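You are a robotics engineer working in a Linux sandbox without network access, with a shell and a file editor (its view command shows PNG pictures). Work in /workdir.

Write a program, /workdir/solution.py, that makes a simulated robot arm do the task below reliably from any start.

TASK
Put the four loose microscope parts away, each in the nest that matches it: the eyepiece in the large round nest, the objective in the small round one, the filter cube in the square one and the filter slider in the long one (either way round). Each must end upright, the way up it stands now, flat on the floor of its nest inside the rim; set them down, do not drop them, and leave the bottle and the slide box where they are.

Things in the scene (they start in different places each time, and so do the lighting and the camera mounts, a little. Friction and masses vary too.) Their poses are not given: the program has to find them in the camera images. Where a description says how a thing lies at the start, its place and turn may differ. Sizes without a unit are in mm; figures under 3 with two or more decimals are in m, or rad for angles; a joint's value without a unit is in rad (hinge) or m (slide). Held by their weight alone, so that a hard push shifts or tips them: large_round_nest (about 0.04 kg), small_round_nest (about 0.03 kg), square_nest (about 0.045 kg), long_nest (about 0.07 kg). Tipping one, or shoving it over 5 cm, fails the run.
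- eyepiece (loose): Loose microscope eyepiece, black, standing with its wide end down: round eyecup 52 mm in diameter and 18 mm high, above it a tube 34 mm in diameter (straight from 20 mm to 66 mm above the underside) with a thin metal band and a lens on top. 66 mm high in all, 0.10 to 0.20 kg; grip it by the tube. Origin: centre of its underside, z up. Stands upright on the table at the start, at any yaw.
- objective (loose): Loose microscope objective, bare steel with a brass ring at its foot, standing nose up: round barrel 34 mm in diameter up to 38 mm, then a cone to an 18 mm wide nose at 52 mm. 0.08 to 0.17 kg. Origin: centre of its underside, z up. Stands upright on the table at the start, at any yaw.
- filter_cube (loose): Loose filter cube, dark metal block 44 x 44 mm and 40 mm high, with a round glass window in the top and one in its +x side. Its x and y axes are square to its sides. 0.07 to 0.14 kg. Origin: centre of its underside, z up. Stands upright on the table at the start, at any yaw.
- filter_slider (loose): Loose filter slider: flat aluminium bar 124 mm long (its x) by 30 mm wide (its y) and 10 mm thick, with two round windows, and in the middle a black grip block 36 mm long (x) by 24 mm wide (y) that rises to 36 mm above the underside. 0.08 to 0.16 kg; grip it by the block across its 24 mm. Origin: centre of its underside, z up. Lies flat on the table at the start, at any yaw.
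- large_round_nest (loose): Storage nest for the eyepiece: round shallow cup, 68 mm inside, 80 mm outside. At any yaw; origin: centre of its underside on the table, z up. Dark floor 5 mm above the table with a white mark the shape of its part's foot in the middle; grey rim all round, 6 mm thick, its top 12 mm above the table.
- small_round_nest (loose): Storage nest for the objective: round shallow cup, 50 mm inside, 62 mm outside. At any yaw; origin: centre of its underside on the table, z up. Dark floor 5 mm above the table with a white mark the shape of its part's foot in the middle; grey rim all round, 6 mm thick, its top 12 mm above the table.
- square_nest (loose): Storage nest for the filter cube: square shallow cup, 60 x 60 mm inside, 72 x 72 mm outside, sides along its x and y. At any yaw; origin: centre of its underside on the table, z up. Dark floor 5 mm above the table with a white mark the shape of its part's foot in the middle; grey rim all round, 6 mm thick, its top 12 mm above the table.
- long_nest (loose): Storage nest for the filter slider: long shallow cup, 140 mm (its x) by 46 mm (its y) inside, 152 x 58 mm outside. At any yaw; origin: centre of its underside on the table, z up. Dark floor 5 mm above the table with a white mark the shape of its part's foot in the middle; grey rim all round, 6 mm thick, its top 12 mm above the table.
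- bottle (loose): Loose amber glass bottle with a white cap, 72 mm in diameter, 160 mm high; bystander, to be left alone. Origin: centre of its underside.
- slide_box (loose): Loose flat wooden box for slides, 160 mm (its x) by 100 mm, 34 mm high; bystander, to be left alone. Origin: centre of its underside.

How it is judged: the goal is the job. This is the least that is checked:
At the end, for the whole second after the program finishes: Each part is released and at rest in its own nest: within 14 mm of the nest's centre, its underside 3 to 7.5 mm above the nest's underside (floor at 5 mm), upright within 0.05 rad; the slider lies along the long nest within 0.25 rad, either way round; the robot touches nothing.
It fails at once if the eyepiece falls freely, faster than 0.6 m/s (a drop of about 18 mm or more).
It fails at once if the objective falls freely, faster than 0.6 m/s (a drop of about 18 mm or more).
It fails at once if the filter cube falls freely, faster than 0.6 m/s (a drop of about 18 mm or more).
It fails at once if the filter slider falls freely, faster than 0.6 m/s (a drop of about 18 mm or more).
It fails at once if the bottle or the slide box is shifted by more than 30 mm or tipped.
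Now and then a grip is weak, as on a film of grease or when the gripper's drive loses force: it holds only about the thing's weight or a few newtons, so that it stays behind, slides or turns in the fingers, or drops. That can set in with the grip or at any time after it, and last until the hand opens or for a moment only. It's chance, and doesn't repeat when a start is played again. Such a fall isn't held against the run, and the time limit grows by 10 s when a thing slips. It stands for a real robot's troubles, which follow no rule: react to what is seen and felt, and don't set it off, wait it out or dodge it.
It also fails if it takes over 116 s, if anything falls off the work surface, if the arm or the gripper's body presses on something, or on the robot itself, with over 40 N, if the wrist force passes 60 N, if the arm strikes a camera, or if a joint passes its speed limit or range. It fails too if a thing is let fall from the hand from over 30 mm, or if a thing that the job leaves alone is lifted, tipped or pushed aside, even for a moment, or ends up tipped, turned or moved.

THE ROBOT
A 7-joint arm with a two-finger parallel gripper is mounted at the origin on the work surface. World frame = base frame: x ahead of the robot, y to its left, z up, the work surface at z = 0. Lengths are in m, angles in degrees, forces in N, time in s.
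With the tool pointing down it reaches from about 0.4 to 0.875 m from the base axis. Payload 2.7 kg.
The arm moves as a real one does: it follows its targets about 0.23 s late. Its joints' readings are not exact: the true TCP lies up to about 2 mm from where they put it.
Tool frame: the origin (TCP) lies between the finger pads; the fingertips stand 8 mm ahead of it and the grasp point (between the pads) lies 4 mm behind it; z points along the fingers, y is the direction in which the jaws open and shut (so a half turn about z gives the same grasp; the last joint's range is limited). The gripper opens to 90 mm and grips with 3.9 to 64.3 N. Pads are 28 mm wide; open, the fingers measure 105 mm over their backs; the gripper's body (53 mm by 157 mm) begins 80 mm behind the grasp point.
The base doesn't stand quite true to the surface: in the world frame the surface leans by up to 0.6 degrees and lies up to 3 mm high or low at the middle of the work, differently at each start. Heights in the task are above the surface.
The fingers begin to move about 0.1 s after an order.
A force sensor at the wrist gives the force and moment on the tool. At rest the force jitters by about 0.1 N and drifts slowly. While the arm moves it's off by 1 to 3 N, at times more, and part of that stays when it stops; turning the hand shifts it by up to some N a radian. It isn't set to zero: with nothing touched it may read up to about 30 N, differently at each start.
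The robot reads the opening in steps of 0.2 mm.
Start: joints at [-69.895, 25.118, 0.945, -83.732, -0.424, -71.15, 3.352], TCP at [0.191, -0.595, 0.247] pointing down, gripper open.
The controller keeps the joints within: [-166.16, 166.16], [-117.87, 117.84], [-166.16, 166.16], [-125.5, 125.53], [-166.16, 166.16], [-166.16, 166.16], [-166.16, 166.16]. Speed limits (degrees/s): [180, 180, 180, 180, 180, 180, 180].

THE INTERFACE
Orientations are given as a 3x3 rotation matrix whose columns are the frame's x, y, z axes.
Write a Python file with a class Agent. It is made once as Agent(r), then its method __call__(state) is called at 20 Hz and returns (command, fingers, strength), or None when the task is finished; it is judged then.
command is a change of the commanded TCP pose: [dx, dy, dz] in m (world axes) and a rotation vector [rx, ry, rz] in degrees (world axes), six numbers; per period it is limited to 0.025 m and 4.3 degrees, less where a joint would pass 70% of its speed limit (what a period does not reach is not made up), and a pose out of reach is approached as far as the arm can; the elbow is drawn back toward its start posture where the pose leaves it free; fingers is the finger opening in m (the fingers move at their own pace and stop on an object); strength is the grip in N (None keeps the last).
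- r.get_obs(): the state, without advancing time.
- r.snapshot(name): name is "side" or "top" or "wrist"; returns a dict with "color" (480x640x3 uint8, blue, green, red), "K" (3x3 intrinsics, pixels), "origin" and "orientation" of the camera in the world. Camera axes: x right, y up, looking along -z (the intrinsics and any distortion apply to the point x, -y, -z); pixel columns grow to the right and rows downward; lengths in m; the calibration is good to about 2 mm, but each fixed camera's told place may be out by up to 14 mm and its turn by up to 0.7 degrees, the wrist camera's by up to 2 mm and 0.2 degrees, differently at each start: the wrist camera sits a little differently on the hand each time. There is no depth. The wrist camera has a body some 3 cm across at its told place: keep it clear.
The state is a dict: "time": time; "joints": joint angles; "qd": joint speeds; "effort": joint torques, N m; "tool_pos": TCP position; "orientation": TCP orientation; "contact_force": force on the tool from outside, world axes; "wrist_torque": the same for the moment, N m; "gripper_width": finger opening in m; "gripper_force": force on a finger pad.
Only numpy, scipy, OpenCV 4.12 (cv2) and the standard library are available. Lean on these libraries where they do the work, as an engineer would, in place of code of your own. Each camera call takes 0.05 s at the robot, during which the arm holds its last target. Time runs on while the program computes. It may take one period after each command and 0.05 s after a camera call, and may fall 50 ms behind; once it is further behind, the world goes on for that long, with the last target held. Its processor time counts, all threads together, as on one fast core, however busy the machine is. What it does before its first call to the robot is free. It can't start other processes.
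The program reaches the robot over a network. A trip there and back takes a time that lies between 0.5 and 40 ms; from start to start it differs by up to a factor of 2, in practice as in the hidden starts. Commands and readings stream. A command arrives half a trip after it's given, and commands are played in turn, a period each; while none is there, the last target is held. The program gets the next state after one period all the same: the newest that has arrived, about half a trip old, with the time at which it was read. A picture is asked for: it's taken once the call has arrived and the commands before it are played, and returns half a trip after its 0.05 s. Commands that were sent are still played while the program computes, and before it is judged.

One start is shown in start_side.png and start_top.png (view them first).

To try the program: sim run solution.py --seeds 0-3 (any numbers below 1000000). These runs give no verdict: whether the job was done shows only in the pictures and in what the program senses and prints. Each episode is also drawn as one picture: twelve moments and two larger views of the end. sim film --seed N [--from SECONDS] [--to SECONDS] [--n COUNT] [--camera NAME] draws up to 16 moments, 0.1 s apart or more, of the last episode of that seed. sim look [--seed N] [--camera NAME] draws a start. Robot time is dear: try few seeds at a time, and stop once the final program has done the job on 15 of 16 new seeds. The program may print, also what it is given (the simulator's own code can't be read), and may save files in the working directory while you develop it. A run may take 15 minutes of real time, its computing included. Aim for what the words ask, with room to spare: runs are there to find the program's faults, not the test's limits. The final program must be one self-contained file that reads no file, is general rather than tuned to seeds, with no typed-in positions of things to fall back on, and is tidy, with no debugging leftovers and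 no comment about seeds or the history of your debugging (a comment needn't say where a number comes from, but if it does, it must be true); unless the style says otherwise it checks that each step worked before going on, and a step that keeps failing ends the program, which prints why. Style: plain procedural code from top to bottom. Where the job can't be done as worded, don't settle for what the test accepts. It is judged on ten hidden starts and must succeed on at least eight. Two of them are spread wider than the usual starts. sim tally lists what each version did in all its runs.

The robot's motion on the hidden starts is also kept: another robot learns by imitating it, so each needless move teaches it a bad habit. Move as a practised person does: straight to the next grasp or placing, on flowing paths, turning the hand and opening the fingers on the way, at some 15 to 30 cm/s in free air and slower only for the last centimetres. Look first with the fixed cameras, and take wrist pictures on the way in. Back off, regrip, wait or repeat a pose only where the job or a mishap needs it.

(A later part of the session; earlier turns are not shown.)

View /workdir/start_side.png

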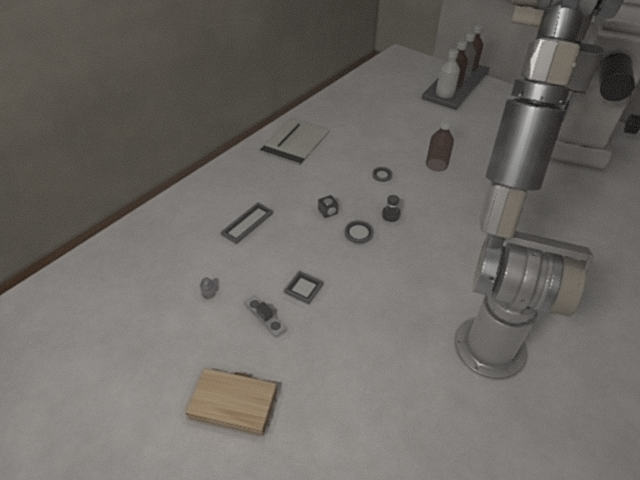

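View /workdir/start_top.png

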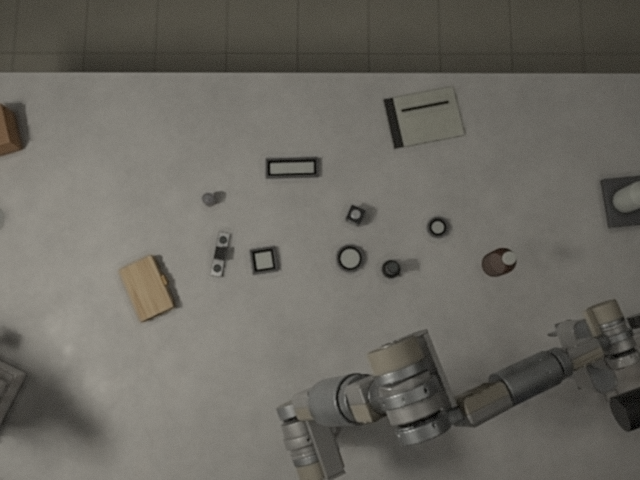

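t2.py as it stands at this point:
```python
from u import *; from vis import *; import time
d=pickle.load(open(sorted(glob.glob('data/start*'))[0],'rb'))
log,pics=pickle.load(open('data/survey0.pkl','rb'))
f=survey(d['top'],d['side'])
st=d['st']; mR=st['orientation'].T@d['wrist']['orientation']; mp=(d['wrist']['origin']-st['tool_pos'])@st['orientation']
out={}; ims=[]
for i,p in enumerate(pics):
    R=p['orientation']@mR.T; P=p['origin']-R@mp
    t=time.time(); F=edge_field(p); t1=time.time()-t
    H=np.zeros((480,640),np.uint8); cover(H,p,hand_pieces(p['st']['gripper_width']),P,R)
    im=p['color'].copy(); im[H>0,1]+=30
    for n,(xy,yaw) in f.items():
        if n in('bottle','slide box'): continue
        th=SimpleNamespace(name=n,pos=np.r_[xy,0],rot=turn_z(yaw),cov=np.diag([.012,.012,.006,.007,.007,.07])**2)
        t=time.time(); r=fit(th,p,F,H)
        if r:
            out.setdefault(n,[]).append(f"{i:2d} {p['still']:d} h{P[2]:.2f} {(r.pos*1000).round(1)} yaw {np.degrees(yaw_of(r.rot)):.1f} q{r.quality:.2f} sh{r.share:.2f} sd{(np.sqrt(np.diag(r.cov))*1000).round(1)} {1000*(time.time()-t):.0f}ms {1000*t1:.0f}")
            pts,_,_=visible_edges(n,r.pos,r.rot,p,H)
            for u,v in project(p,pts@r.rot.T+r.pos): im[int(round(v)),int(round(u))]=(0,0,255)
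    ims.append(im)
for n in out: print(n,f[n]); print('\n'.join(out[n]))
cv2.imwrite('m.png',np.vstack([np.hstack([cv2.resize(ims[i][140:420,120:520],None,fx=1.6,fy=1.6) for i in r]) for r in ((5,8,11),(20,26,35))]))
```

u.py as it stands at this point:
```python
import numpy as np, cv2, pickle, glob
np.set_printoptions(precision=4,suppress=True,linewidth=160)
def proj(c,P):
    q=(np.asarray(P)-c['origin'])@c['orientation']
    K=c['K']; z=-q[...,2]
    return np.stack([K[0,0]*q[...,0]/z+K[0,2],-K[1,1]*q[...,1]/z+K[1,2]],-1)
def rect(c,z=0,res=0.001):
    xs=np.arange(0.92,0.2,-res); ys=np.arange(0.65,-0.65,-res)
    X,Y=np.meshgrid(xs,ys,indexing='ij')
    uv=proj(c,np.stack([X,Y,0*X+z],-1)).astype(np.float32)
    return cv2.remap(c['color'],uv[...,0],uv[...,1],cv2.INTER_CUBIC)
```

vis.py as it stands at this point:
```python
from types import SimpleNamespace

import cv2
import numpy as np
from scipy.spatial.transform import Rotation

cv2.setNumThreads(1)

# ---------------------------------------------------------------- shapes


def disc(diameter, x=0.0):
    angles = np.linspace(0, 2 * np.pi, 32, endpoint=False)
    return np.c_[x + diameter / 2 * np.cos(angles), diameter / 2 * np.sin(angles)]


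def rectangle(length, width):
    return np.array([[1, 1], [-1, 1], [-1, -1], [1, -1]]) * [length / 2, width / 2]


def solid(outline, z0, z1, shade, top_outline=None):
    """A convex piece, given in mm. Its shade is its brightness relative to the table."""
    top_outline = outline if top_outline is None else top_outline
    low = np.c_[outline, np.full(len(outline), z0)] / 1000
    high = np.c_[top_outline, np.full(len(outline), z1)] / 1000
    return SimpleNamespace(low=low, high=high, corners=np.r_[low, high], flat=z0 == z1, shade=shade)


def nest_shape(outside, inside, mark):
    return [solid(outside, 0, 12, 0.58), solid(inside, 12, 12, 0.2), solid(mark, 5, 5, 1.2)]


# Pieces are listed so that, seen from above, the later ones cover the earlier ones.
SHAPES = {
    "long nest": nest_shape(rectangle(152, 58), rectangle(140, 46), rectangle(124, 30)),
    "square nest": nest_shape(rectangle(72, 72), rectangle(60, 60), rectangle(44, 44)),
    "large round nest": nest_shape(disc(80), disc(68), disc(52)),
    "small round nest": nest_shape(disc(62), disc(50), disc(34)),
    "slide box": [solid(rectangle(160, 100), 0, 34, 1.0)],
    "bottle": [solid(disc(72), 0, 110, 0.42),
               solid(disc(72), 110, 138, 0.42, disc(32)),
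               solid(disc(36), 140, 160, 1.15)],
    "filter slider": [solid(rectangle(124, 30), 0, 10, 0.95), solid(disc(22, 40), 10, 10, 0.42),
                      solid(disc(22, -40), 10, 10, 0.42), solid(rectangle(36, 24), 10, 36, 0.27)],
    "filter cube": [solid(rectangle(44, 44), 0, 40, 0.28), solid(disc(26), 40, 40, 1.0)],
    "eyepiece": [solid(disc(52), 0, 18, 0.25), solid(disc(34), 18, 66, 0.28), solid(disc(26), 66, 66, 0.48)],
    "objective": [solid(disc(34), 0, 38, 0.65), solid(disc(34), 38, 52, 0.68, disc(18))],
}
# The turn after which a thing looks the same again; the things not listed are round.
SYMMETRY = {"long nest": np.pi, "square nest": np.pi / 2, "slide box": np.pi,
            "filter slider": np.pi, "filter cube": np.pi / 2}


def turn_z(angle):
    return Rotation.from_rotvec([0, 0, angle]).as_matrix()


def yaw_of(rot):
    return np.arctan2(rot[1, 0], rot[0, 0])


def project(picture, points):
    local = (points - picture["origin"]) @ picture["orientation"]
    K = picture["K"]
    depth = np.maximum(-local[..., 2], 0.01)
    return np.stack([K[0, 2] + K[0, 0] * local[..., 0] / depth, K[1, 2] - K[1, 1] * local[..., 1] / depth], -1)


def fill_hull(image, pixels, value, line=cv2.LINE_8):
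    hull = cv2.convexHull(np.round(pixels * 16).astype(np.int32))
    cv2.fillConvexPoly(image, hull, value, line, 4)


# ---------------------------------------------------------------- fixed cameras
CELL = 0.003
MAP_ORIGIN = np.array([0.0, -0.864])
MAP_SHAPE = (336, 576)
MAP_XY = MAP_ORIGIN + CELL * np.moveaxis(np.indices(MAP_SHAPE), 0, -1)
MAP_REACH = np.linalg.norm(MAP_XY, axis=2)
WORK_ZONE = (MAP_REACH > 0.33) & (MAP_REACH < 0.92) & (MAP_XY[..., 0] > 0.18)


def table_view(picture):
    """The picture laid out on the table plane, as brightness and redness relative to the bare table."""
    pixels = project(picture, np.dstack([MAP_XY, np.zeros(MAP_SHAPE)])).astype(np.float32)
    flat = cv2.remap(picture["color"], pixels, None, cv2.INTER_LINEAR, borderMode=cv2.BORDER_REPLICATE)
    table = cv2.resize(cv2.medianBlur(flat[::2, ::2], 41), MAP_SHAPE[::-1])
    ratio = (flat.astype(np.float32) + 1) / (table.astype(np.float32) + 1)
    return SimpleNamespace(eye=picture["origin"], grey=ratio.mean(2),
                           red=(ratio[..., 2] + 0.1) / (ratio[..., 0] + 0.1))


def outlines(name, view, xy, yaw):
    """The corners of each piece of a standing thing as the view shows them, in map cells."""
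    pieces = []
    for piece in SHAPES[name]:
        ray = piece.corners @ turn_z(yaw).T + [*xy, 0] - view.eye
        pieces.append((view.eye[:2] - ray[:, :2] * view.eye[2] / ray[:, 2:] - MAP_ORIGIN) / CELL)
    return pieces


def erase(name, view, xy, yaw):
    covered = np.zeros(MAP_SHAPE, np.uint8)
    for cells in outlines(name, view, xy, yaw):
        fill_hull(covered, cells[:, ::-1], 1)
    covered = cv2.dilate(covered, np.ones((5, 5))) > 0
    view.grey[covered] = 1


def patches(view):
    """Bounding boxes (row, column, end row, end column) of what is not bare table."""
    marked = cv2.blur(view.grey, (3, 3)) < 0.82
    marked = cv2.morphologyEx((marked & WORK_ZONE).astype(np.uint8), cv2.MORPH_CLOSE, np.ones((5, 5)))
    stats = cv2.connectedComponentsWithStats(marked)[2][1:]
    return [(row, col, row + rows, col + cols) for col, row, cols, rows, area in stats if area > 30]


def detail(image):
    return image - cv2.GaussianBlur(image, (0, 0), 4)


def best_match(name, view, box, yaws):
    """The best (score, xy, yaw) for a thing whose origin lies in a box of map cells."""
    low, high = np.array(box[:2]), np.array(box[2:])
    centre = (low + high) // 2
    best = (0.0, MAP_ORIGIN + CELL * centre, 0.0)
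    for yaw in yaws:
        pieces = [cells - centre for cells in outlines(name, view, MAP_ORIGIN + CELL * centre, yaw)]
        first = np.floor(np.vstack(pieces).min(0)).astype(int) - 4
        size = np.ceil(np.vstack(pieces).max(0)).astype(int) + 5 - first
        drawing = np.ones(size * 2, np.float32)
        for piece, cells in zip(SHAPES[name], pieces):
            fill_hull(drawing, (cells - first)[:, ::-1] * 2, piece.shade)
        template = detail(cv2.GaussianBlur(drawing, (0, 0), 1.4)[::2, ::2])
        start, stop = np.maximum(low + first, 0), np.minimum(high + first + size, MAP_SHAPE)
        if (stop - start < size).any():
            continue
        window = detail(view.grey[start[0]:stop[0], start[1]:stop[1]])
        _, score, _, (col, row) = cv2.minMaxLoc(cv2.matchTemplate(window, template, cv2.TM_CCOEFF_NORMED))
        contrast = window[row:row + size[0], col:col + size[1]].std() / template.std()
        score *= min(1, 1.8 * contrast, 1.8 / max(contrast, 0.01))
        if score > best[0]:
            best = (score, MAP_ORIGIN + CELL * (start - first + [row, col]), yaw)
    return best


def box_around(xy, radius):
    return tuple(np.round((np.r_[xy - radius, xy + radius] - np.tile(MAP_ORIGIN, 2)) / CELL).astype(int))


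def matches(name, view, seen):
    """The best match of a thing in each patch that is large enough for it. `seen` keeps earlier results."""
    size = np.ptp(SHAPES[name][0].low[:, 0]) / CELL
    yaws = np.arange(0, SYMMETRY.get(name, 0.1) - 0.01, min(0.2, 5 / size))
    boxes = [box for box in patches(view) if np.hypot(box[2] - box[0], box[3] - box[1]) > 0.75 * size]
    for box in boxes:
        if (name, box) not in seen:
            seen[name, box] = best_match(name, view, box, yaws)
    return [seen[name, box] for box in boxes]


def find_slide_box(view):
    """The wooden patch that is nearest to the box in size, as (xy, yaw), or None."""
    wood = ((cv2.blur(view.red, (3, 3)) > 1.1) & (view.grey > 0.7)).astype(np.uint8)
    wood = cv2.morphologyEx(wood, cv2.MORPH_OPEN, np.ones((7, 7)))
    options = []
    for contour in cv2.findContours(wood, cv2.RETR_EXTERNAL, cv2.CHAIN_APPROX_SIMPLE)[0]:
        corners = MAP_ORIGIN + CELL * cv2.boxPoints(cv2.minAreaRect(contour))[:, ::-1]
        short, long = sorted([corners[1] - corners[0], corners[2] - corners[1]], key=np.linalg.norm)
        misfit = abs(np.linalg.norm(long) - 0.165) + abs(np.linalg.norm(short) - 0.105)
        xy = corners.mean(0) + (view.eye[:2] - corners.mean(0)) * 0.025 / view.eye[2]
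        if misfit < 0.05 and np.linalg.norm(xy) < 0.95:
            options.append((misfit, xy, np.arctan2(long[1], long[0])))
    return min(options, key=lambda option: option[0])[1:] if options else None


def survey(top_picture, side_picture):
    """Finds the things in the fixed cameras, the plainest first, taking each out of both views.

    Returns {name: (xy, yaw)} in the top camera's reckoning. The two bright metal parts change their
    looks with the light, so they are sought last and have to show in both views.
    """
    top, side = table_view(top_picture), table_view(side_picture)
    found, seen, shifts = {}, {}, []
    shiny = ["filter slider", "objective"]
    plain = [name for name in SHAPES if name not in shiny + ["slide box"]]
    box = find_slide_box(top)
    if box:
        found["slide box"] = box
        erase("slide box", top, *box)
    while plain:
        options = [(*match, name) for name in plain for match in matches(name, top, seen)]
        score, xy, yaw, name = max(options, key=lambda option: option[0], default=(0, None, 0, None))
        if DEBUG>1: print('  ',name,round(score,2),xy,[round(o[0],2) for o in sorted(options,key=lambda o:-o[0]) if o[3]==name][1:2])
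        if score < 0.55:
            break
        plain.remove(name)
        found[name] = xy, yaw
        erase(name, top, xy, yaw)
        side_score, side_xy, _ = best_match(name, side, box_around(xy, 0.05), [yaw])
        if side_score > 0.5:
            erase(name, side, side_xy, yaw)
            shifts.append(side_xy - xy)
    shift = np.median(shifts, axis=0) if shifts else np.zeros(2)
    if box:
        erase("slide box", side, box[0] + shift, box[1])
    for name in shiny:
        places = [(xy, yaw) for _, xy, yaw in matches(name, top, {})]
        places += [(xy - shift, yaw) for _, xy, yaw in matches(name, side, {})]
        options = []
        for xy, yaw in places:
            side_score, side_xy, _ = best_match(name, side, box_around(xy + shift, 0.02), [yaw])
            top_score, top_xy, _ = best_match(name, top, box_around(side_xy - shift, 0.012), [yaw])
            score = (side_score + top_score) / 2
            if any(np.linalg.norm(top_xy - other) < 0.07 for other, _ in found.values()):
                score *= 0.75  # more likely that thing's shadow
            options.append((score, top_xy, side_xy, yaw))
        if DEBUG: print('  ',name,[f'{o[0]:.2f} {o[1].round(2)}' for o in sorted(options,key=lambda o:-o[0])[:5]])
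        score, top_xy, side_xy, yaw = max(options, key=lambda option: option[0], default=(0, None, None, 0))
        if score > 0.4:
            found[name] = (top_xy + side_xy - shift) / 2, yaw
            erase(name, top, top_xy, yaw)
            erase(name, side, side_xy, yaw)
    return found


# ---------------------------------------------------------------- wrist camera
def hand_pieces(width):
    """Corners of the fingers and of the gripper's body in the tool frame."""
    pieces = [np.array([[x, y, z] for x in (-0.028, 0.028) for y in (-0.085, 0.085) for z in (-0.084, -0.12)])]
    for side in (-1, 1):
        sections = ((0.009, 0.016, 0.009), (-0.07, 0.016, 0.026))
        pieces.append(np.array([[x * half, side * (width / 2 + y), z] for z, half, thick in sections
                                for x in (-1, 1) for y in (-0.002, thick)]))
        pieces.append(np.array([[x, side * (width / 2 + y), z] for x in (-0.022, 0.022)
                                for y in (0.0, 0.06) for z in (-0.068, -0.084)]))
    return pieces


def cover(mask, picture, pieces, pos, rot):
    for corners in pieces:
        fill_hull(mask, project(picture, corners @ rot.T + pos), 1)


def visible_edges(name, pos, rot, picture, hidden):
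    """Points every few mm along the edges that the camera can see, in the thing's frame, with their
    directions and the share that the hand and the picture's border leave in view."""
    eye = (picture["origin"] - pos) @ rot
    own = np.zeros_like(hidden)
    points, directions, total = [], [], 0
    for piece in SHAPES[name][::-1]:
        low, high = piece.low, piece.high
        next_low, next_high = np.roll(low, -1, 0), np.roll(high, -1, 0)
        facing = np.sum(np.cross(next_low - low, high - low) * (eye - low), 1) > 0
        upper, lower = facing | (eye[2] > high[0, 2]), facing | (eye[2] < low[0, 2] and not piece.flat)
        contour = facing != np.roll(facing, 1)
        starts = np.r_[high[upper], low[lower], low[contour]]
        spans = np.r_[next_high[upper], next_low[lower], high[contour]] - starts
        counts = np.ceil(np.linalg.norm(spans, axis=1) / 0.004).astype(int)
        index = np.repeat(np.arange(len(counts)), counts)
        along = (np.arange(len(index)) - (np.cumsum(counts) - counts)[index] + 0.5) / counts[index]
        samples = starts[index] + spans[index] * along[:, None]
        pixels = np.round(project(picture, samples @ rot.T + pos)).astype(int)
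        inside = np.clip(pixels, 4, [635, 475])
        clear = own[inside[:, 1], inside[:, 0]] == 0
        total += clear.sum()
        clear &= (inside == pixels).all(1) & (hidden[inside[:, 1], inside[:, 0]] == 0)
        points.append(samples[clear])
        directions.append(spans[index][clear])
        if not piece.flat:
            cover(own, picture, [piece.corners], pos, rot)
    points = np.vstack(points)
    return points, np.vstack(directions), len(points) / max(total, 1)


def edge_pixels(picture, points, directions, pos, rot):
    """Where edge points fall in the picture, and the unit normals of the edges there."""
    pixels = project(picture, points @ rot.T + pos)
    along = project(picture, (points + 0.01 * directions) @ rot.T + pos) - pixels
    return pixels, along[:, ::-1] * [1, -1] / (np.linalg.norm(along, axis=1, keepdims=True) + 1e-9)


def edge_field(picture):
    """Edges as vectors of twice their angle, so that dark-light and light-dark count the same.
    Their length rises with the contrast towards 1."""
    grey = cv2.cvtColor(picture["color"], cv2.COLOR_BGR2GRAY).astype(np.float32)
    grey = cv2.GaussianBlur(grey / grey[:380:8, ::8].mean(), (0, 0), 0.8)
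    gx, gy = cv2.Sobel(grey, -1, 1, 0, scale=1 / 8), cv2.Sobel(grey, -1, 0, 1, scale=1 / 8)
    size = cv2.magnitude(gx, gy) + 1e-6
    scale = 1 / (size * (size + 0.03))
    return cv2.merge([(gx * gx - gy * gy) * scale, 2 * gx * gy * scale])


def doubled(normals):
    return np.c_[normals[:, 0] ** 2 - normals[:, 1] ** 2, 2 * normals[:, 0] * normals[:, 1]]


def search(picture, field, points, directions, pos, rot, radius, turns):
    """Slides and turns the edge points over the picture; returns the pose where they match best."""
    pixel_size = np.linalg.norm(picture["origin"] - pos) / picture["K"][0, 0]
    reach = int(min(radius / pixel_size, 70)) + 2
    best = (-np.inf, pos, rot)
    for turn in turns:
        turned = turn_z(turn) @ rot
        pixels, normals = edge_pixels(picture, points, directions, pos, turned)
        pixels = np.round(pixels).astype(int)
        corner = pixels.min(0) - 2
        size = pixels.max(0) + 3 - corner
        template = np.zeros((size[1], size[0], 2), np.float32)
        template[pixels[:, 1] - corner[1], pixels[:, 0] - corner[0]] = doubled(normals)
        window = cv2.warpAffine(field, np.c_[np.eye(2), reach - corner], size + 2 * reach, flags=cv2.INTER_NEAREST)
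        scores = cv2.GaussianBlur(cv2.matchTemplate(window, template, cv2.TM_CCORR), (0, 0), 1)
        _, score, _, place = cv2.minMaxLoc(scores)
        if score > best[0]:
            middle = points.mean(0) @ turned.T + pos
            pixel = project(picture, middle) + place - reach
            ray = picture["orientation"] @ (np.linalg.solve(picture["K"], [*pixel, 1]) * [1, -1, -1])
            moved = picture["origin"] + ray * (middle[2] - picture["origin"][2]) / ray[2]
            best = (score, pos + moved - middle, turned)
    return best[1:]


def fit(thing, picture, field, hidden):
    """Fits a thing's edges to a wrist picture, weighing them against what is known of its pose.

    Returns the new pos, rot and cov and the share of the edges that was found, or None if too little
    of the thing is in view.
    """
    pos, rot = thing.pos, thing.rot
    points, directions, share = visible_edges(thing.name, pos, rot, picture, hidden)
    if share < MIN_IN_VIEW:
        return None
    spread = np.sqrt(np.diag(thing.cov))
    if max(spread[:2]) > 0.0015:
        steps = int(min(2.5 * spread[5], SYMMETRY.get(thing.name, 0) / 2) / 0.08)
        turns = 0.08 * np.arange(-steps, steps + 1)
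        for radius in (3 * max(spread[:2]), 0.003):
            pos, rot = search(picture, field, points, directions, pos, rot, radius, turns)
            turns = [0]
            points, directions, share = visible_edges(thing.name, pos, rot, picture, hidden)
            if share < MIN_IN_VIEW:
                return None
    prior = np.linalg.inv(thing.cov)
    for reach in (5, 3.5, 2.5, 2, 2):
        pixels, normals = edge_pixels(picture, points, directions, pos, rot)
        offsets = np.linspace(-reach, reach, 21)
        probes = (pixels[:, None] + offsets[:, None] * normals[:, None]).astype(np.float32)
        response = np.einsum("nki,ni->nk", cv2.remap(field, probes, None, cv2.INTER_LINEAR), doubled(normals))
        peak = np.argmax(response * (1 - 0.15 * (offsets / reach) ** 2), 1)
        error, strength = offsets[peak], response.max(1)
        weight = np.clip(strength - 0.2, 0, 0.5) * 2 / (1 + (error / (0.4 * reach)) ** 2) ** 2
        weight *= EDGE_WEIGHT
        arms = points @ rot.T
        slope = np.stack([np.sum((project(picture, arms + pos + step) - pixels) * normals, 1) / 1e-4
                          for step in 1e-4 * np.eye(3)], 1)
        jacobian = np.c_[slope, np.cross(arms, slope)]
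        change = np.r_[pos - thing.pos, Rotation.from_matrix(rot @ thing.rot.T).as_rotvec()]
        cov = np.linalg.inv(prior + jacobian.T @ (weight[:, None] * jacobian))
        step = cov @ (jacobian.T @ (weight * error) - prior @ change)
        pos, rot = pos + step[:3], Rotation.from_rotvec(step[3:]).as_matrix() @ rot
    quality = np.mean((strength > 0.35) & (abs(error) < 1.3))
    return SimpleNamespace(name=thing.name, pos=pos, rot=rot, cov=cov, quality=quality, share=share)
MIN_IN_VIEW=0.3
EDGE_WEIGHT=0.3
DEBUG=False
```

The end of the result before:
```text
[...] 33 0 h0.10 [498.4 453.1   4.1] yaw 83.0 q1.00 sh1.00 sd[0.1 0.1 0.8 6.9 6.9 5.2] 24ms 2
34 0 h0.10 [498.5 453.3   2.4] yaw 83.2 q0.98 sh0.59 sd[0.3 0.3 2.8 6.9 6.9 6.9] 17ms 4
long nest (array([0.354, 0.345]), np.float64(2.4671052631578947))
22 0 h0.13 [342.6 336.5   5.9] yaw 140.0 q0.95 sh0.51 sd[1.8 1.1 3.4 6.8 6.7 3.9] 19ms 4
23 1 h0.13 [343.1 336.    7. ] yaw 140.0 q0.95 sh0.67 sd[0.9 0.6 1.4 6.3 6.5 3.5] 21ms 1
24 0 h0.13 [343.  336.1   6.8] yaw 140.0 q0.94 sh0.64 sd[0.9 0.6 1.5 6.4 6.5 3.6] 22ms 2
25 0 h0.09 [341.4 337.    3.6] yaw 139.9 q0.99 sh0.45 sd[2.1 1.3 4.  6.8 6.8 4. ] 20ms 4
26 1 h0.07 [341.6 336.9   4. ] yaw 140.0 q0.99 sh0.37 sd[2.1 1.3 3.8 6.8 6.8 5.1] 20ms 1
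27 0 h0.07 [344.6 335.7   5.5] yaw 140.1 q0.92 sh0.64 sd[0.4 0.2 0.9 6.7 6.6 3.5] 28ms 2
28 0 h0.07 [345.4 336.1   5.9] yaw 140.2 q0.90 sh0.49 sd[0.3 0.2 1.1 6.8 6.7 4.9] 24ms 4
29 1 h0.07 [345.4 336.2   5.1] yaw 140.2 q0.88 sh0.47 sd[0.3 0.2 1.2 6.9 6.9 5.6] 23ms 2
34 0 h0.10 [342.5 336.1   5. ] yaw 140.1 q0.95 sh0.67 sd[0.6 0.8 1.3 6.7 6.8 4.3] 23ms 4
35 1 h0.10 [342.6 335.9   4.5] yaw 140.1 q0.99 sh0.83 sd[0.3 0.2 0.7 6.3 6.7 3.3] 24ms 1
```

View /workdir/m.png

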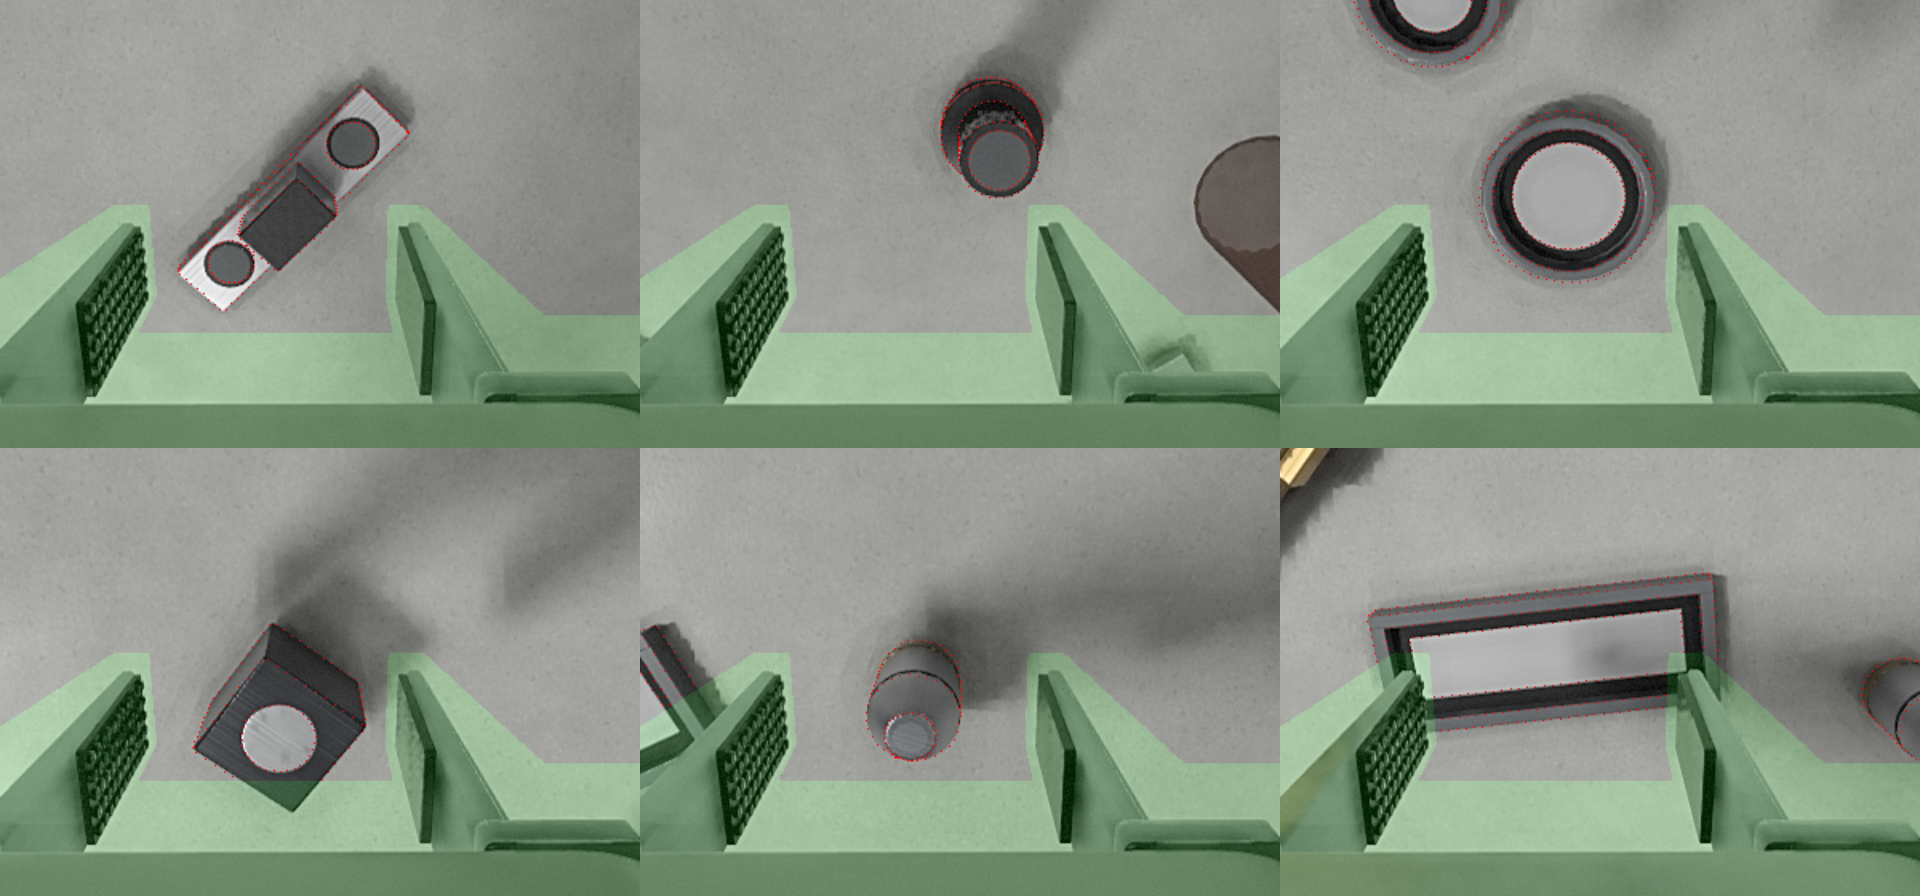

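```bash
cd /workdir; python3 - <<'E'
s=open('vis.py').read()
a=s.index("def hand_pieces"); b=s.index("def cover(")
s=s[:a]+'''def hand_pieces(width):
    """Corners of the gripper's body and of the fingers in the tool frame."""
    pieces = [np.array([[x * half, y, z] for z, half in ((-0.084, 0.016), (-0.1, 0.028), (-0.13, 0.028))
                        for x in (-1, 1) for y in (-0.085, 0.085)])]
    for side in (-1, 1):
        sections = ((0.009, 0.011, 0.006), (-0.03, 0.015, 0.013), (-0.07, 0.013, 0.022))
        pieces.append(np.array([[x * half, side * (width / 2 + y), z] for z, half, thick in sections
                                for x in (-1, 1) for y in (-0.002, thick)]))
        pieces.append(np.array([[x, side * (width / 2 + y), z] for x in (-0.014, 0.014)
                                for y in (0.0, 0.06) for z in (-0.07, -0.084)]))
    return pieces


'''+s[b:]
open('vis.py','w').write(s)
E
python3 t2.py >/dev/null
cat > ctl.py <<'E'
# ---------------------------------------------------------------- what is known of the scene
def standing(name, xy, yaw, spread, yaw_spread):
    """A thing that stands on the table near xy and that the wrist camera has yet to confirm."""
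    cov = np.diag([spread, spread, 0.005, 0.007, 0.007, yaw_spread]) ** 2
    return SimpleNamespace(name=name, pos=np.r_[xy, 0.0], rot=turn_z(yaw), cov=cov, sightings=0, coarse=None)


def look_with_fixed_cameras(robot):
    """Adds the things that are not known yet."""
    for name, (xy, yaw) in survey(robot.io.snapshot("top"), robot.io.snapshot("side")).items():
        if name not in robot.things:
            robot.things[name] = standing(name, xy, yaw, 0.013, 0.07)
            robot.things[name].coarse = xy


def correct_coarse_places(robot):
    """Carries the top camera's error, as found at the things the wrist camera has seen, over to the rest."""
    known = np.array(list(robot.corrections.values()))
    for thing in robot.things.values():
        if thing.coarse is not None and not thing.sightings and len(known):
            weights = 1 / (0.02 + np.sum((known[:, :2] - thing.coarse) ** 2, 1))
            thing.pos = np.r_[thing.coarse, 0] + np.average(known[:, 2:], axis=0, weights=weights)
            thing.cov[0, 0] = thing.cov[1, 1] = 0.008 ** 2


def loosened(thing, spreads):
    return SimpleNamespace(name=thing.name, pos=thing.pos, rot=thing.rot, cov=thing.cov + np.diag(spreads) ** 2)


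def take_wrist_picture(robot):
    """A picture, its edges, and the mask of what the hand hides in it."""
    picture = robot.io.snapshot("wrist")
    hidden = np.zeros(picture["color"].shape[:2], np.uint8)
    cover(hidden, robot.mount, hand_pieces(robot.state["gripper_width"]), np.zeros(3), np.eye(3))
    return picture, edge_field(picture), hidden


def corners_of(name):
    return [piece.corners for piece in SHAPES[name] if not piece.flat]


def look_with_wrist(robot, wanted):
    """Refines the held part's place in the hand, the wanted things, and a thing or two not yet confirmed."""
    picture, field, hidden = take_wrist_picture(robot)
    if robot.held:
        found = fit(loosened(robot.held, SLIP_SPREAD), robot.mount, field, hidden)
        LOG('held', found)
        if found and found.quality > MIN_QUALITY:
            robot.held.pos, robot.held.rot, robot.held.cov = found.pos, found.rot, found.cov
        cover(hidden, robot.mount, corners_of(robot.held.name), robot.held.pos, robot.held.rot)
    others = [name for name, thing in robot.things.items()
              if thing.sightings < 2 and name not in wanted and name not in BYSTANDERS and in_view(picture, thing)]
    for name in [name for name in wanted if name in robot.things] + others[:2]:
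        thing = robot.things[name]
        mask = hidden
        if name in NESTS and NESTS[name] in robot.things:
            part, mask = robot.things[NESTS[name]], hidden.copy()
            cover(mask, picture, corners_of(part.name), part.pos, part.rot)
        found = fit(loosened(thing, POSE_NOISE), picture, field, mask)
        LOG(name, found)
        if found and found.quality > MIN_QUALITY and (thing.sightings or found.share > 0.5 or name in wanted):
            thing.pos, thing.rot, thing.cov = found.pos, found.rot, found.cov
            thing.sightings += 1
            if thing.coarse is not None:
                robot.corrections[name] = np.r_[thing.coarse, thing.pos - [*thing.coarse, 0]]
    correct_coarse_places(robot)


def in_view(picture, thing):
    u, v = project(picture, thing.pos)
    return 20 < u < 620 and 20 < v < 370


def expected_picture(robot):
    """Where the wrist camera is now."""
    pos, rot = robot.state["tool_pos"], robot.state["orientation"]
    return {"K": robot.mount["K"], "origin": pos + rot @ robot.mount["origin"],
            "orientation": rot @ robot.mount["orientation"]}


# ---------------------------------------------------------------- planning
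# A hand pose is [x, y, z, yaw, pitch]: the TCP's place, the heading of the tool's x axis with the
# fingers pointing down, and a turn about the jaw axis.
def tool_rotation(pose):
    return turn_z(pose[3]) @ Rotation.from_rotvec([0, pose[4], 0]).as_matrix() @ np.diag([1.0, -1, -1])


def nearest_turn(angle, to, period=2 * np.pi):
    return to + (angle - to + period / 2) % period - period / 2


def measured_pose(robot):
    rot = robot.state["orientation"]
    yaw = nearest_turn(np.arctan2(-rot[0, 1], rot[1, 1]) + np.pi, robot.target[3])
    return np.r_[robot.state["tool_pos"], yaw, -np.arcsin(rot[2, 0])]


def hand_discs(opening, part=None):
    """The hand, and a part in it, seen from above: rows of x, y, radius, underside above the TCP."""
    discs = [(0, y, 0.033, 0.068) for y in (-0.055, 0, 0.055)] + [(0.04, 0, 0.035, 0.12), (0.083, -0.016, 0.025, 0.15)]
    for side in (-1, 1):
        discs += [(x, side * (opening / 2 + 0.003), 0.007, -0.008) for x in (-0.007, 0.007)]
        discs += [(0, side * (opening / 2 + 0.008), 0.016, 0.02)]
    if part:
        foot = SHAPES[part][0].low[:, :2]
        if part == "filter slider":
            discs += [(x, 0, 0.02, -PARTS[part].height) for x in np.linspace(-0.05, 0.05, 5)]
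        else:
            discs += [(0, 0, np.linalg.norm(foot, axis=1).max(), -PARTS[part].height)]
    return np.array(discs)


def gaps(poses, discs, thing):
    """Level distance from each disc, at each pose, to a thing's footprint."""
    cos, sin = np.cos(poses[:, 3:4]), np.sin(poses[:, 3:4])
    centres = np.stack([poses[:, :1] + cos * discs[:, 0] - sin * discs[:, 1],
                        poses[:, 1:2] + sin * discs[:, 0] + cos * discs[:, 1]], -1)
    local = (centres - thing.pos[:2]) @ turn_z(yaw_of(thing.rot))[:2, :2]
    half = SHAPES[thing.name][0].low[0, :2]
    if thing.name not in SYMMETRY:
        return np.linalg.norm(local, axis=2) - half[0] - discs[:, 2]
    return np.linalg.norm(np.maximum(abs(local) - half, 0), axis=2) - discs[:, 2]


def top_of(thing):
    return thing.pos[2] + max(piece.high[0, 2] for piece in SHAPES[thing.name])


def safety_margin(thing):
    return 0.012 + np.sqrt(thing.cov[0, 0]) + (0.012 if thing.name == "bottle" else 0)


def crowding(robot, poses, discs, ignored):
    """A cost for each pose that grows as the hand comes close to things that reach up to it."""
    cost = np.zeros(len(poses))
    for thing in robot.things.values():
        if thing.name not in ignored:
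            low = poses[:, 2:3] + discs[:, 3] < top_of(thing) + 0.006
            shortfall = np.maximum(safety_margin(thing) - gaps(poses, discs, thing), 0)
            cost += 150 * (shortfall * low).max(1)
    return cost


def hand_yaws(thing, period):
    """The hand's headings that suit a thing and keep the last joint well within its range."""
    azimuth = np.arctan2(thing.pos[1], thing.pos[0])
    yaws = nearest_turn(yaw_of(thing.rot), azimuth, period) + period * np.arange(-16, 17)
    return yaws[abs(yaws - azimuth) < MAX_TWIST]


def choose_yaws(robot, part, nest):
    """The headings for taking and for placing a part that need little turning and leave room."""
    spec = PARTS[part.name]
    options = []
    for thing, period in ((part, SYMMETRY.get(part.name, 0.15)), (nest, SYMMETRY.get(nest.name, 0.15))):
        yaws = hand_yaws(thing, period)
        poses = np.c_[np.tile(thing.pos + [0, 0, spec.height], (len(yaws), 1)), yaws]
        cost = crowding(robot, poses, hand_discs(spec.width + FINGER_ROOM), (part.name, thing.name))
        options.append((yaws, cost + 0.25 * (yaws - np.arctan2(thing.pos[1], thing.pos[0])) ** 2))
    (takes, take_cost), (puts, put_cost) = options
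    cost = (take_cost + 0.4 * abs(takes - robot.target[3]))[:, None] + put_cost + 0.4 * abs(puts - takes[:, None])
    take, put = np.unravel_index(cost.argmin(), cost.shape)
    return takes[take], puts[put]


def plan_route(robot, goal, rise, drop, opening):
    """The corners of a route that goes straight up by `rise`, across, and straight down by `drop`.

    The stretch across is straight, or bowed a little where that saves climbing or keeps it within reach.
    """
    start, held = robot.target, robot.held and robot.held.name
    discs = hand_discs(opening, held)
    share = np.linspace(0, 1, 41)
    chord = goal[:2] - start[:2]
    length = np.linalg.norm(chord)
    best = (np.inf, None)
    for bow in (0, -0.06, 0.06, -0.12, 0.12, -0.2, 0.2, -0.3, 0.3):
        route = start + share[:, None] * (goal - start)
        route[:, :2] += np.outer(4 * share * (1 - share), [-chord[1], chord[0]]) * bow
        arch = (0.03 if held else 0.08) * min(length, 0.5) * 4 * share * (1 - share)
        floor = route[:, 2] + rise + (drop - rise) * share + arch
        overflown = 0
        for thing in robot.things.values():
            gap = gaps(route, discs, thing)
            needed = top_of(thing) + (0.03 if thing.name == "bottle" else 0.022) - discs[:, 3]
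            floor = np.maximum(floor, np.where(gap < safety_margin(thing), needed, 0).max(1))
            overflown += np.mean(gap[:, -1] < 0.005) * length if held else 0
        outline = np.r_[np.c_[share, floor], [[0, -1], [1, -1]]].astype(np.float32)
        ridge = np.sort([i for i in cv2.convexHull(outline, returnPoints=False).ravel() if i < len(share)])
        route[:, 2] = np.interp(share, share[ridge], floor[ridge])
        route = np.vstack([start, route, goal])
        too_near = max(MIN_REACH - np.linalg.norm(route[8:-8, :2], axis=1).min(), 0)
        too_far = max(np.linalg.norm(route[8:-8, :2], axis=1).max() - MAX_REACH, 0)
        cost = np.linalg.norm(np.diff(route[:, :3], axis=0), axis=1).sum() + 10 * (too_near + too_far) + overflown
        if cost < best[0]:
            best = (cost, route)
    return best[1]


def time_route(route, rounding, end_speed):
    """Rounds the route's corners and times it. Returns times, poses and the distance left at each."""
    scale = np.array([1, 1, 1, TURN_LENGTH, TURN_LENGTH])
    along = np.r_[0, np.cumsum(np.linalg.norm(np.diff(route * scale, axis=0), axis=1) + 1e-9)]
    count = int(along[-1] / 0.001) + 3
    poses = interp1d(along, route, axis=0)(np.linspace(0, along[-1], count))
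    pad = int(4000 * rounding) + 1
    padded = np.pad(poses, ((pad, pad), (0, 0)), mode="reflect", reflect_type="odd")
    poses = gaussian_filter1d(padded, 1000 * rounding, axis=0)[pad:-pad]
    steps = np.linalg.norm(np.diff(poses * scale, axis=0), axis=1) + 1e-9
    along = np.r_[0, np.cumsum(steps)]
    left = along[-1] - along
    heading = np.gradient(poses * scale, along, axis=0)
    bend = np.linalg.norm(np.gradient(heading, along, axis=0), axis=1)
    squared = np.minimum(ACCELERATION / (bend + 1e-6), SPEED ** 2)
    squared = np.minimum(squared, end_speed ** 2 + 2 * FINAL_BRAKING * left)
    squared[0] = 0.01 ** 2
    squared = np.minimum.accumulate(squared - 2 * ACCELERATION * along) + 2 * ACCELERATION * along
    squared = np.minimum.accumulate((squared - 2 * ACCELERATION * left)[::-1])[::-1] + 2 * ACCELERATION * left
    speed = np.sqrt(np.maximum(squared, 1e-6))
    return np.r_[0, np.cumsum(2 * steps / (speed[1:] + speed[:-1]))], poses, left


# ---------------------------------------------------------------- moving
# The functions from here on are generators: each `yield` hands one period's command to the robot.
def command(robot, pose):
    """Steps the commanded pose towards `pose`, as far as one period allows."""
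    step = pose - robot.target
    step = step / max(1, np.linalg.norm(step[:3]) / 0.023, np.linalg.norm(step[3:]) / np.radians(4.2))
    turn = Rotation.from_matrix(tool_rotation(robot.target + step) @ tool_rotation(robot.target).T)
    robot.target = robot.target + step
    yield np.r_[step[:3], turn.as_rotvec(degrees=True)], robot.fingers, GRIP_FORCE


def part_is_gone(robot):
    return robot.held and robot.state["gripper_width"] < PARTS[robot.held.name].width - 0.006


def travel(robot, aim, rise, drop, watched, opening=None, end_speed=0.01):
    """Flows to the pose that aim() gives, following it as wrist pictures of the watched things refine it.

    The first of the watched things is the one aimed at: the hand does not go down to it unconfirmed.
    Returns whether the hand got there.
    """
    planned = aim()
    width = robot.state["gripper_width"]
    route = plan_route(robot, planned, rise, drop, width if opening is None else max(opening, width))
    times, poses, left = time_route(route, 0.014 if robot.held else 0.02, end_speed)
    pose_at = interp1d(times, poses, axis=0, bounds_error=False, fill_value=(poses[0], poses[-1]))
    clear_from = np.interp(rise, left[0] - left, times)
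    descent_from = np.interp(-0.75 * drop, -left, times)
    correction, clock, stamp, pictured, waited = np.zeros(5), 0.0, None, robot.state["time"] - 0.1, 0.0
    while clock < times[-1]:
        now = robot.state["time"]
        elapsed, stamp = PERIOD if stamp is None else min(now - stamp, 2 * PERIOD), now
        if part_is_gone(robot):
            return False
        if drop and clock + elapsed >= descent_from and not robot.things[watched[0]].sightings:
            waited += elapsed
            if waited > 1.2:
                return False
        else:
            clock += elapsed
        if opening is not None and clock > clear_from:
            robot.fingers = opening
        if now - pictured > PICTURE_INTERVAL and worth_a_picture(robot, watched):
            look_with_wrist(robot, watched)
            pictured = now
            clock += 0 if waited else 0
        if clock > min(clear_from, descent_from):
            correction += np.clip(0.25 * (aim() - planned - correction), -CORRECTION_STEP, CORRECTION_STEP)
        yield from command(robot, pose_at(clock) + correction)
    return True


def worth_a_picture(robot, watched):
    camera = expected_picture(robot)
    return robot.held or any(in_view(camera, thing) for name, thing in robot.things.items()
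                             if name in watched or (thing.sightings < 2 and name not in BYSTANDERS))


def steer(robot, goal):
    """The commanded pose, nudged so that the hand's level place and heading close in on the goal."""
    return robot.target + [0.12, 0.12, 0, 0.12, 0] * (goal - measured_pose(robot))


# ---------------------------------------------------------------- the job
def grasp_pose(part, yaw):
    if part.name in SYMMETRY:
        yaw = nearest_turn(yaw_of(part.rot), yaw, SYMMETRY[part.name])
    return np.r_[part.pos + part.rot[:, 2] * PARTS[part.name].height, yaw, 0]


def placing_pose(held, nest, yaw):
    """The hand pose that stands the held part on the middle of the nest's floor."""
    up = held.rot[:, 2]
    pose = np.array([0, 0, 0, yaw, -np.arctan2(up[0], -up[2])])
    if nest.name in SYMMETRY:
        pose[3] += nearest_turn(yaw_of(nest.rot) - yaw_of(tool_rotation(pose) @ held.rot), 0, SYMMETRY[nest.name])
    pose[:3] = nest.pos + [0, 0, NEST_FLOOR] - tool_rotation(pose) @ held.pos
    return pose


def take(robot, name, yaw):
    """Goes to a part and grips it. Returns whether it is in the hand."""
    part, spec = robot.things[name], PARTS[name]
    drop = top_of(part) - part.pos[2] - spec.height + 0.045
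    watched = [name] + robot.just_placed
    if not (yield from travel(robot, lambda: grasp_pose(part, yaw), robot.rise, drop, watched, spec.width + FINGER_ROOM)):
        return False
    robot.just_placed = []
    goal, widths = grasp_pose(part, yaw), []
    for _ in range(40):
        error = goal - measured_pose(robot)
        if abs(error[2]) < 0.008 and np.linalg.norm(error[:2]) < 0.004:
            robot.fingers = 0.0
        widths.append(robot.state["gripper_width"])
        if robot.fingers == 0 and robot.state["gripper_force"] > 2 and np.ptp(widths[-2:]) < 0.0005:
            break
        yield from command(robot, steer(robot, goal) if robot.state["gripper_force"] < 1 else robot.target)
    robot.rise = drop - 0.01
    if abs(robot.state["gripper_width"] - spec.width) > 0.004:
        return False
    pos, rot = robot.state["tool_pos"], robot.state["orientation"]
    in_hand = (part.pos - pos) @ rot
    cov = np.diag([0.002, 0.002, 0.0005, 0.007, 0.02, 0.03]) ** 2
    robot.held = SimpleNamespace(name=name, pos=in_hand * [1, 0, 1], rot=rot.T @ part.rot, cov=cov)
    del robot.things[name]
    LOG('gripped', robot.held)
    return True


def put(robot, nest, yaw):
    """Carries the held part to its nest and lowers it until it stands. Returns whether it got there."""
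    def aim():
        return placing_pose(robot.held, nest, yaw) + [0, 0, FEELING_HEIGHT, 0, 0]

    if not (yield from travel(robot, aim, CARRY_HEIGHT, CARRY_HEIGHT - FEELING_HEIGHT, [nest.name], end_speed=FEELING_SPEED)):
        return False
    goal, forces = placing_pose(robot.held, nest, yaw), []
    LOG('feel', goal)
    while robot.state["tool_pos"][2] > goal[2] - 0.005 and robot.target[2] > goal[2] - 0.012:
        forces.append(robot.state["contact_force"][2])
        if len(forces) > 3 and forces[-1] - np.median(forces[:-1]) > TOUCH_FORCE:
            break
        if part_is_gone(robot):
            return False
        yield from command(robot, steer(robot, goal) - [0, 0, FEELING_SPEED * PERIOD, 0, 0])
    LOG('touch', (measured_pose(robot) - goal) * 1000)
    yield from command(robot, np.r_[robot.target[:2], robot.state["tool_pos"][2] - 0.001, robot.target[3:]])
    return True


def let_go(robot, name):
    """Opens the fingers, and notes where the part was if it was still in them."""
    spec = PARTS[name]
    if robot.held:
        pos, rot = robot.state["tool_pos"], robot.state["orientation"]
        cov = np.diag([0.002, 0.002, 0.003, 0.03, 0.03, 0.03]) ** 2
        robot.things[name] = SimpleNamespace(name=name, pos=pos + rot @ robot.held.pos, rot=rot @ robot.held.rot,
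                                             cov=cov, sightings=0, coarse=None)
        robot.held = None
    robot.fingers = spec.width + FINGER_ROOM
    for _ in range(20):
        yield from command(robot, robot.target)
        if robot.state["gripper_width"] > spec.width + 0.003:
            break


def seated(robot, name):
    part, nest = robot.things[name], robot.things[PARTS[name].nest]
    offset = part.pos - nest.pos
    LOG('seated', (name, offset * 1000, np.arccos(part.rot[2, 2]), part.sightings))
    return np.linalg.norm(offset[:2]) < 0.011 and part.rot[2, 2] > np.cos(0.05) and offset[2] < NEST_FLOOR + 0.004


def next_part(robot, names):
    """The part to begin with so that the whole tour is shortest."""
    def tour_length(order):
        stops = [robot.things[stop].pos[:2] for name in order for stop in (name, PARTS[name].nest)]
        return np.linalg.norm(np.diff([robot.target[:2]] + stops, axis=0), axis=1).sum()

    return min(permutations(names), key=tour_length)[0]


def job(robot):
    pos, rot = robot.state["tool_pos"], robot.state["orientation"]
    robot.target = np.r_[pos, yaw_of(rot), 0]
    wrist = robot.io.snapshot("wrist")
    robot.mount = {"K": wrist["K"], "origin": (wrist["origin"] - pos) @ rot, "orientation": rot.T @ wrist["orientation"]}
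    look_with_fixed_cameras(robot)
    LOG('found', {n: (t.pos[:2].round(3)) for n, t in robot.things.items()})
    todo = list(PARTS)
    while todo:
        name = next_part(robot, todo)
        nest = robot.things[PARTS[name].nest]
        take_yaw, put_yaw = choose_yaws(robot, robot.things[name], nest)
        if not (yield from take(robot, name, take_yaw)):
            print("take failed", name)
            return
        if not (yield from put(robot, nest, put_yaw)):
            print("put failed", name)
            for _ in range(5):
                yield from command(robot, robot.target)
                robot.io.snapshot("wrist")
            return
        yield from let_go(robot, name)
        robot.just_placed = [name, nest.name]
        todo.remove(name)
    goal = robot.target + [0, 0, robot.rise, 0, 0]
    yield from travel(robot, lambda: goal, robot.rise, 0, robot.just_placed)
    for _ in range(4):
        yield from command(robot, robot.target)
    print([seated(robot, name) for name in PARTS])


class Agent:
    def __init__(self, r):
        self.robot = SimpleNamespace(io=r, state=None, target=None, fingers=0.09, mount=None, things={},
                                     corrections={}, held=None, just_placed=[], rise=0.0)
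        self.commands = job(self.robot)

    def __call__(self, state):
        self.robot.state = state
        return next(self.commands, None)
E
cat > consts.py <<'E'
from itertools import permutations
from scipy.interpolate import interp1d
from scipy.ndimage import gaussian_filter1d
PERIOD = 0.05
SPEED = 0.27
ACCELERATION = 0.7
FINAL_BRAKING = 0.25
TURN_LENGTH = 0.22
MAX_TWIST = np.radians(130)
MIN_REACH, MAX_REACH = 0.43, 0.82
CORRECTION_STEP = np.array([0.004, 0.004, 0.002, 0.02, 0.02])
PICTURE_INTERVAL = 0.3
FINGER_ROOM = 0.024
GRIP_FORCE = 30.0
CARRY_HEIGHT = 0.045
FEELING_HEIGHT = 0.004
FEELING_SPEED = 0.015
TOUCH_FORCE = 3.0
NEST_FLOOR = 0.005
MIN_QUALITY = 0.6
POSE_NOISE = [0.0008, 0.0008, 0.0004, 0, 0, 0.003]
SLIP_SPREAD = [0.0007, 0.0002, 0.002, 0, 0.03, 0.003]
PARTS = {
    "eyepiece": SimpleNamespace(nest="large round nest", width=0.034, height=0.038),
    "objective": SimpleNamespace(nest="small round nest", width=0.034, height=0.022),
    "filter cube": SimpleNamespace(nest="square nest", width=0.044, height=0.022),
    "filter slider": SimpleNamespace(nest="long nest", width=0.024, height=0.024),
}
NESTS = {spec.nest: name for name, spec in PARTS.items()}
BYSTANDERS = ("bottle", "slide box")
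E
cat > devtail.py <<'E'

import pickle as _pk, time as _tm, os as _os, copy as _cp
_F=[None,None]
def LOG(k,v):
    _pk.dump(('log',_F[1].state['time'],k,v),_F[0])
class _IO:
    def __init__(s,r): s.r=r
    def snapshot(s,n):
        p=s.r.snapshot(n); _pk.dump(('pic',_F[1].state['time'],n,p),_F[0]); return p
    def get_obs(s): return s.r.get_obs()
_A=Agent
class Agent(_A):
    def __init__(s,r):
        n=f'data/run_{int(_tm.time()*1000)%10**9}_{_os.getpid()}.pkl'; print(n)
        _F[0]=open(n,'wb'); _A.__init__(s,_IO(r)); _F[1]=s.robot
    def __call__(s,st):
        t=_tm.process_time(); o=_A.__call__(s,st)
        _pk.dump(('st',st['time'],st,(s.robot.target,s.robot.fingers,_tm.process_time()-t)),_F[0]); _F[0].flush()
        return o
E
cat >> u.py <<'E'
def load(f):
    o=[]
    with open(f,'rb') as h:
        while 1:
            try: o.append(pickle.load(h))
            except Exception: return o
def runs(): 
    import os
    return sorted(glob.glob('data/run_*'),key=os.path.getmtime)
E
cat > show.py <<'E'
from u import *; import sys
f=sys.argv[1]; f=f if '/' in f else runs()[int(f)]; t0,t1=float(sys.argv[2]),float(sys.argv[3]); mode=sys.argv[4] if len(sys.argv)>4 else 'ls'
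np.set_printoptions(precision=1)
for k,t,a,b in load(f):
    if not t0<=t<=t1: continue
    if k=='st' and 's' in mode: print(f"{t:6.2f}",a['tool_pos']*1000,(b[0][:3]-a['tool_pos'])*1000,f"y{np.degrees(b[0][3]):.0f} p{np.degrees(b[0][4]):.1f}",a['contact_force'],f"w{a['gripper_width']*1000:.1f} f{a['gripper_force']:.1f} {b[2]*1000:.0f}ms")
    if k=='log' and 'l' in mode and b is not None:
        if hasattr(b,'pos'): print(f"{t:6.2f}   ",a,b.pos*1000,b.rot[:2,2]*100,f"yaw{np.degrees(np.arctan2(b.rot[1,0],b.rot[0,0])):.1f}",f"q{getattr(b,'quality',0):.2f} sh{getattr(b,'share',0):.2f}")
        else: print(f"{t:6.2f}   ",a,b)
E
cat vis.py consts.py ctl.py devtail.py > dev.py; sim run dev.py --seeds 0
```

View /workdir/m.png

```text
seed 0: ran (29.36 s, 0.68 s of it while the program computed)
  peaks (forces smoothed over 0.04 s; joint_speed as a share of its limit): {'wrist_N': 11.98, 'joint_speed': 0.38}
  printed:
    data/run_222536626_4700.pkl
    [np.True_, np.True_, np.True_, np.True_]
seed 0 drawn, picture: /workdir/pics/film_11_0.png
1 run
```

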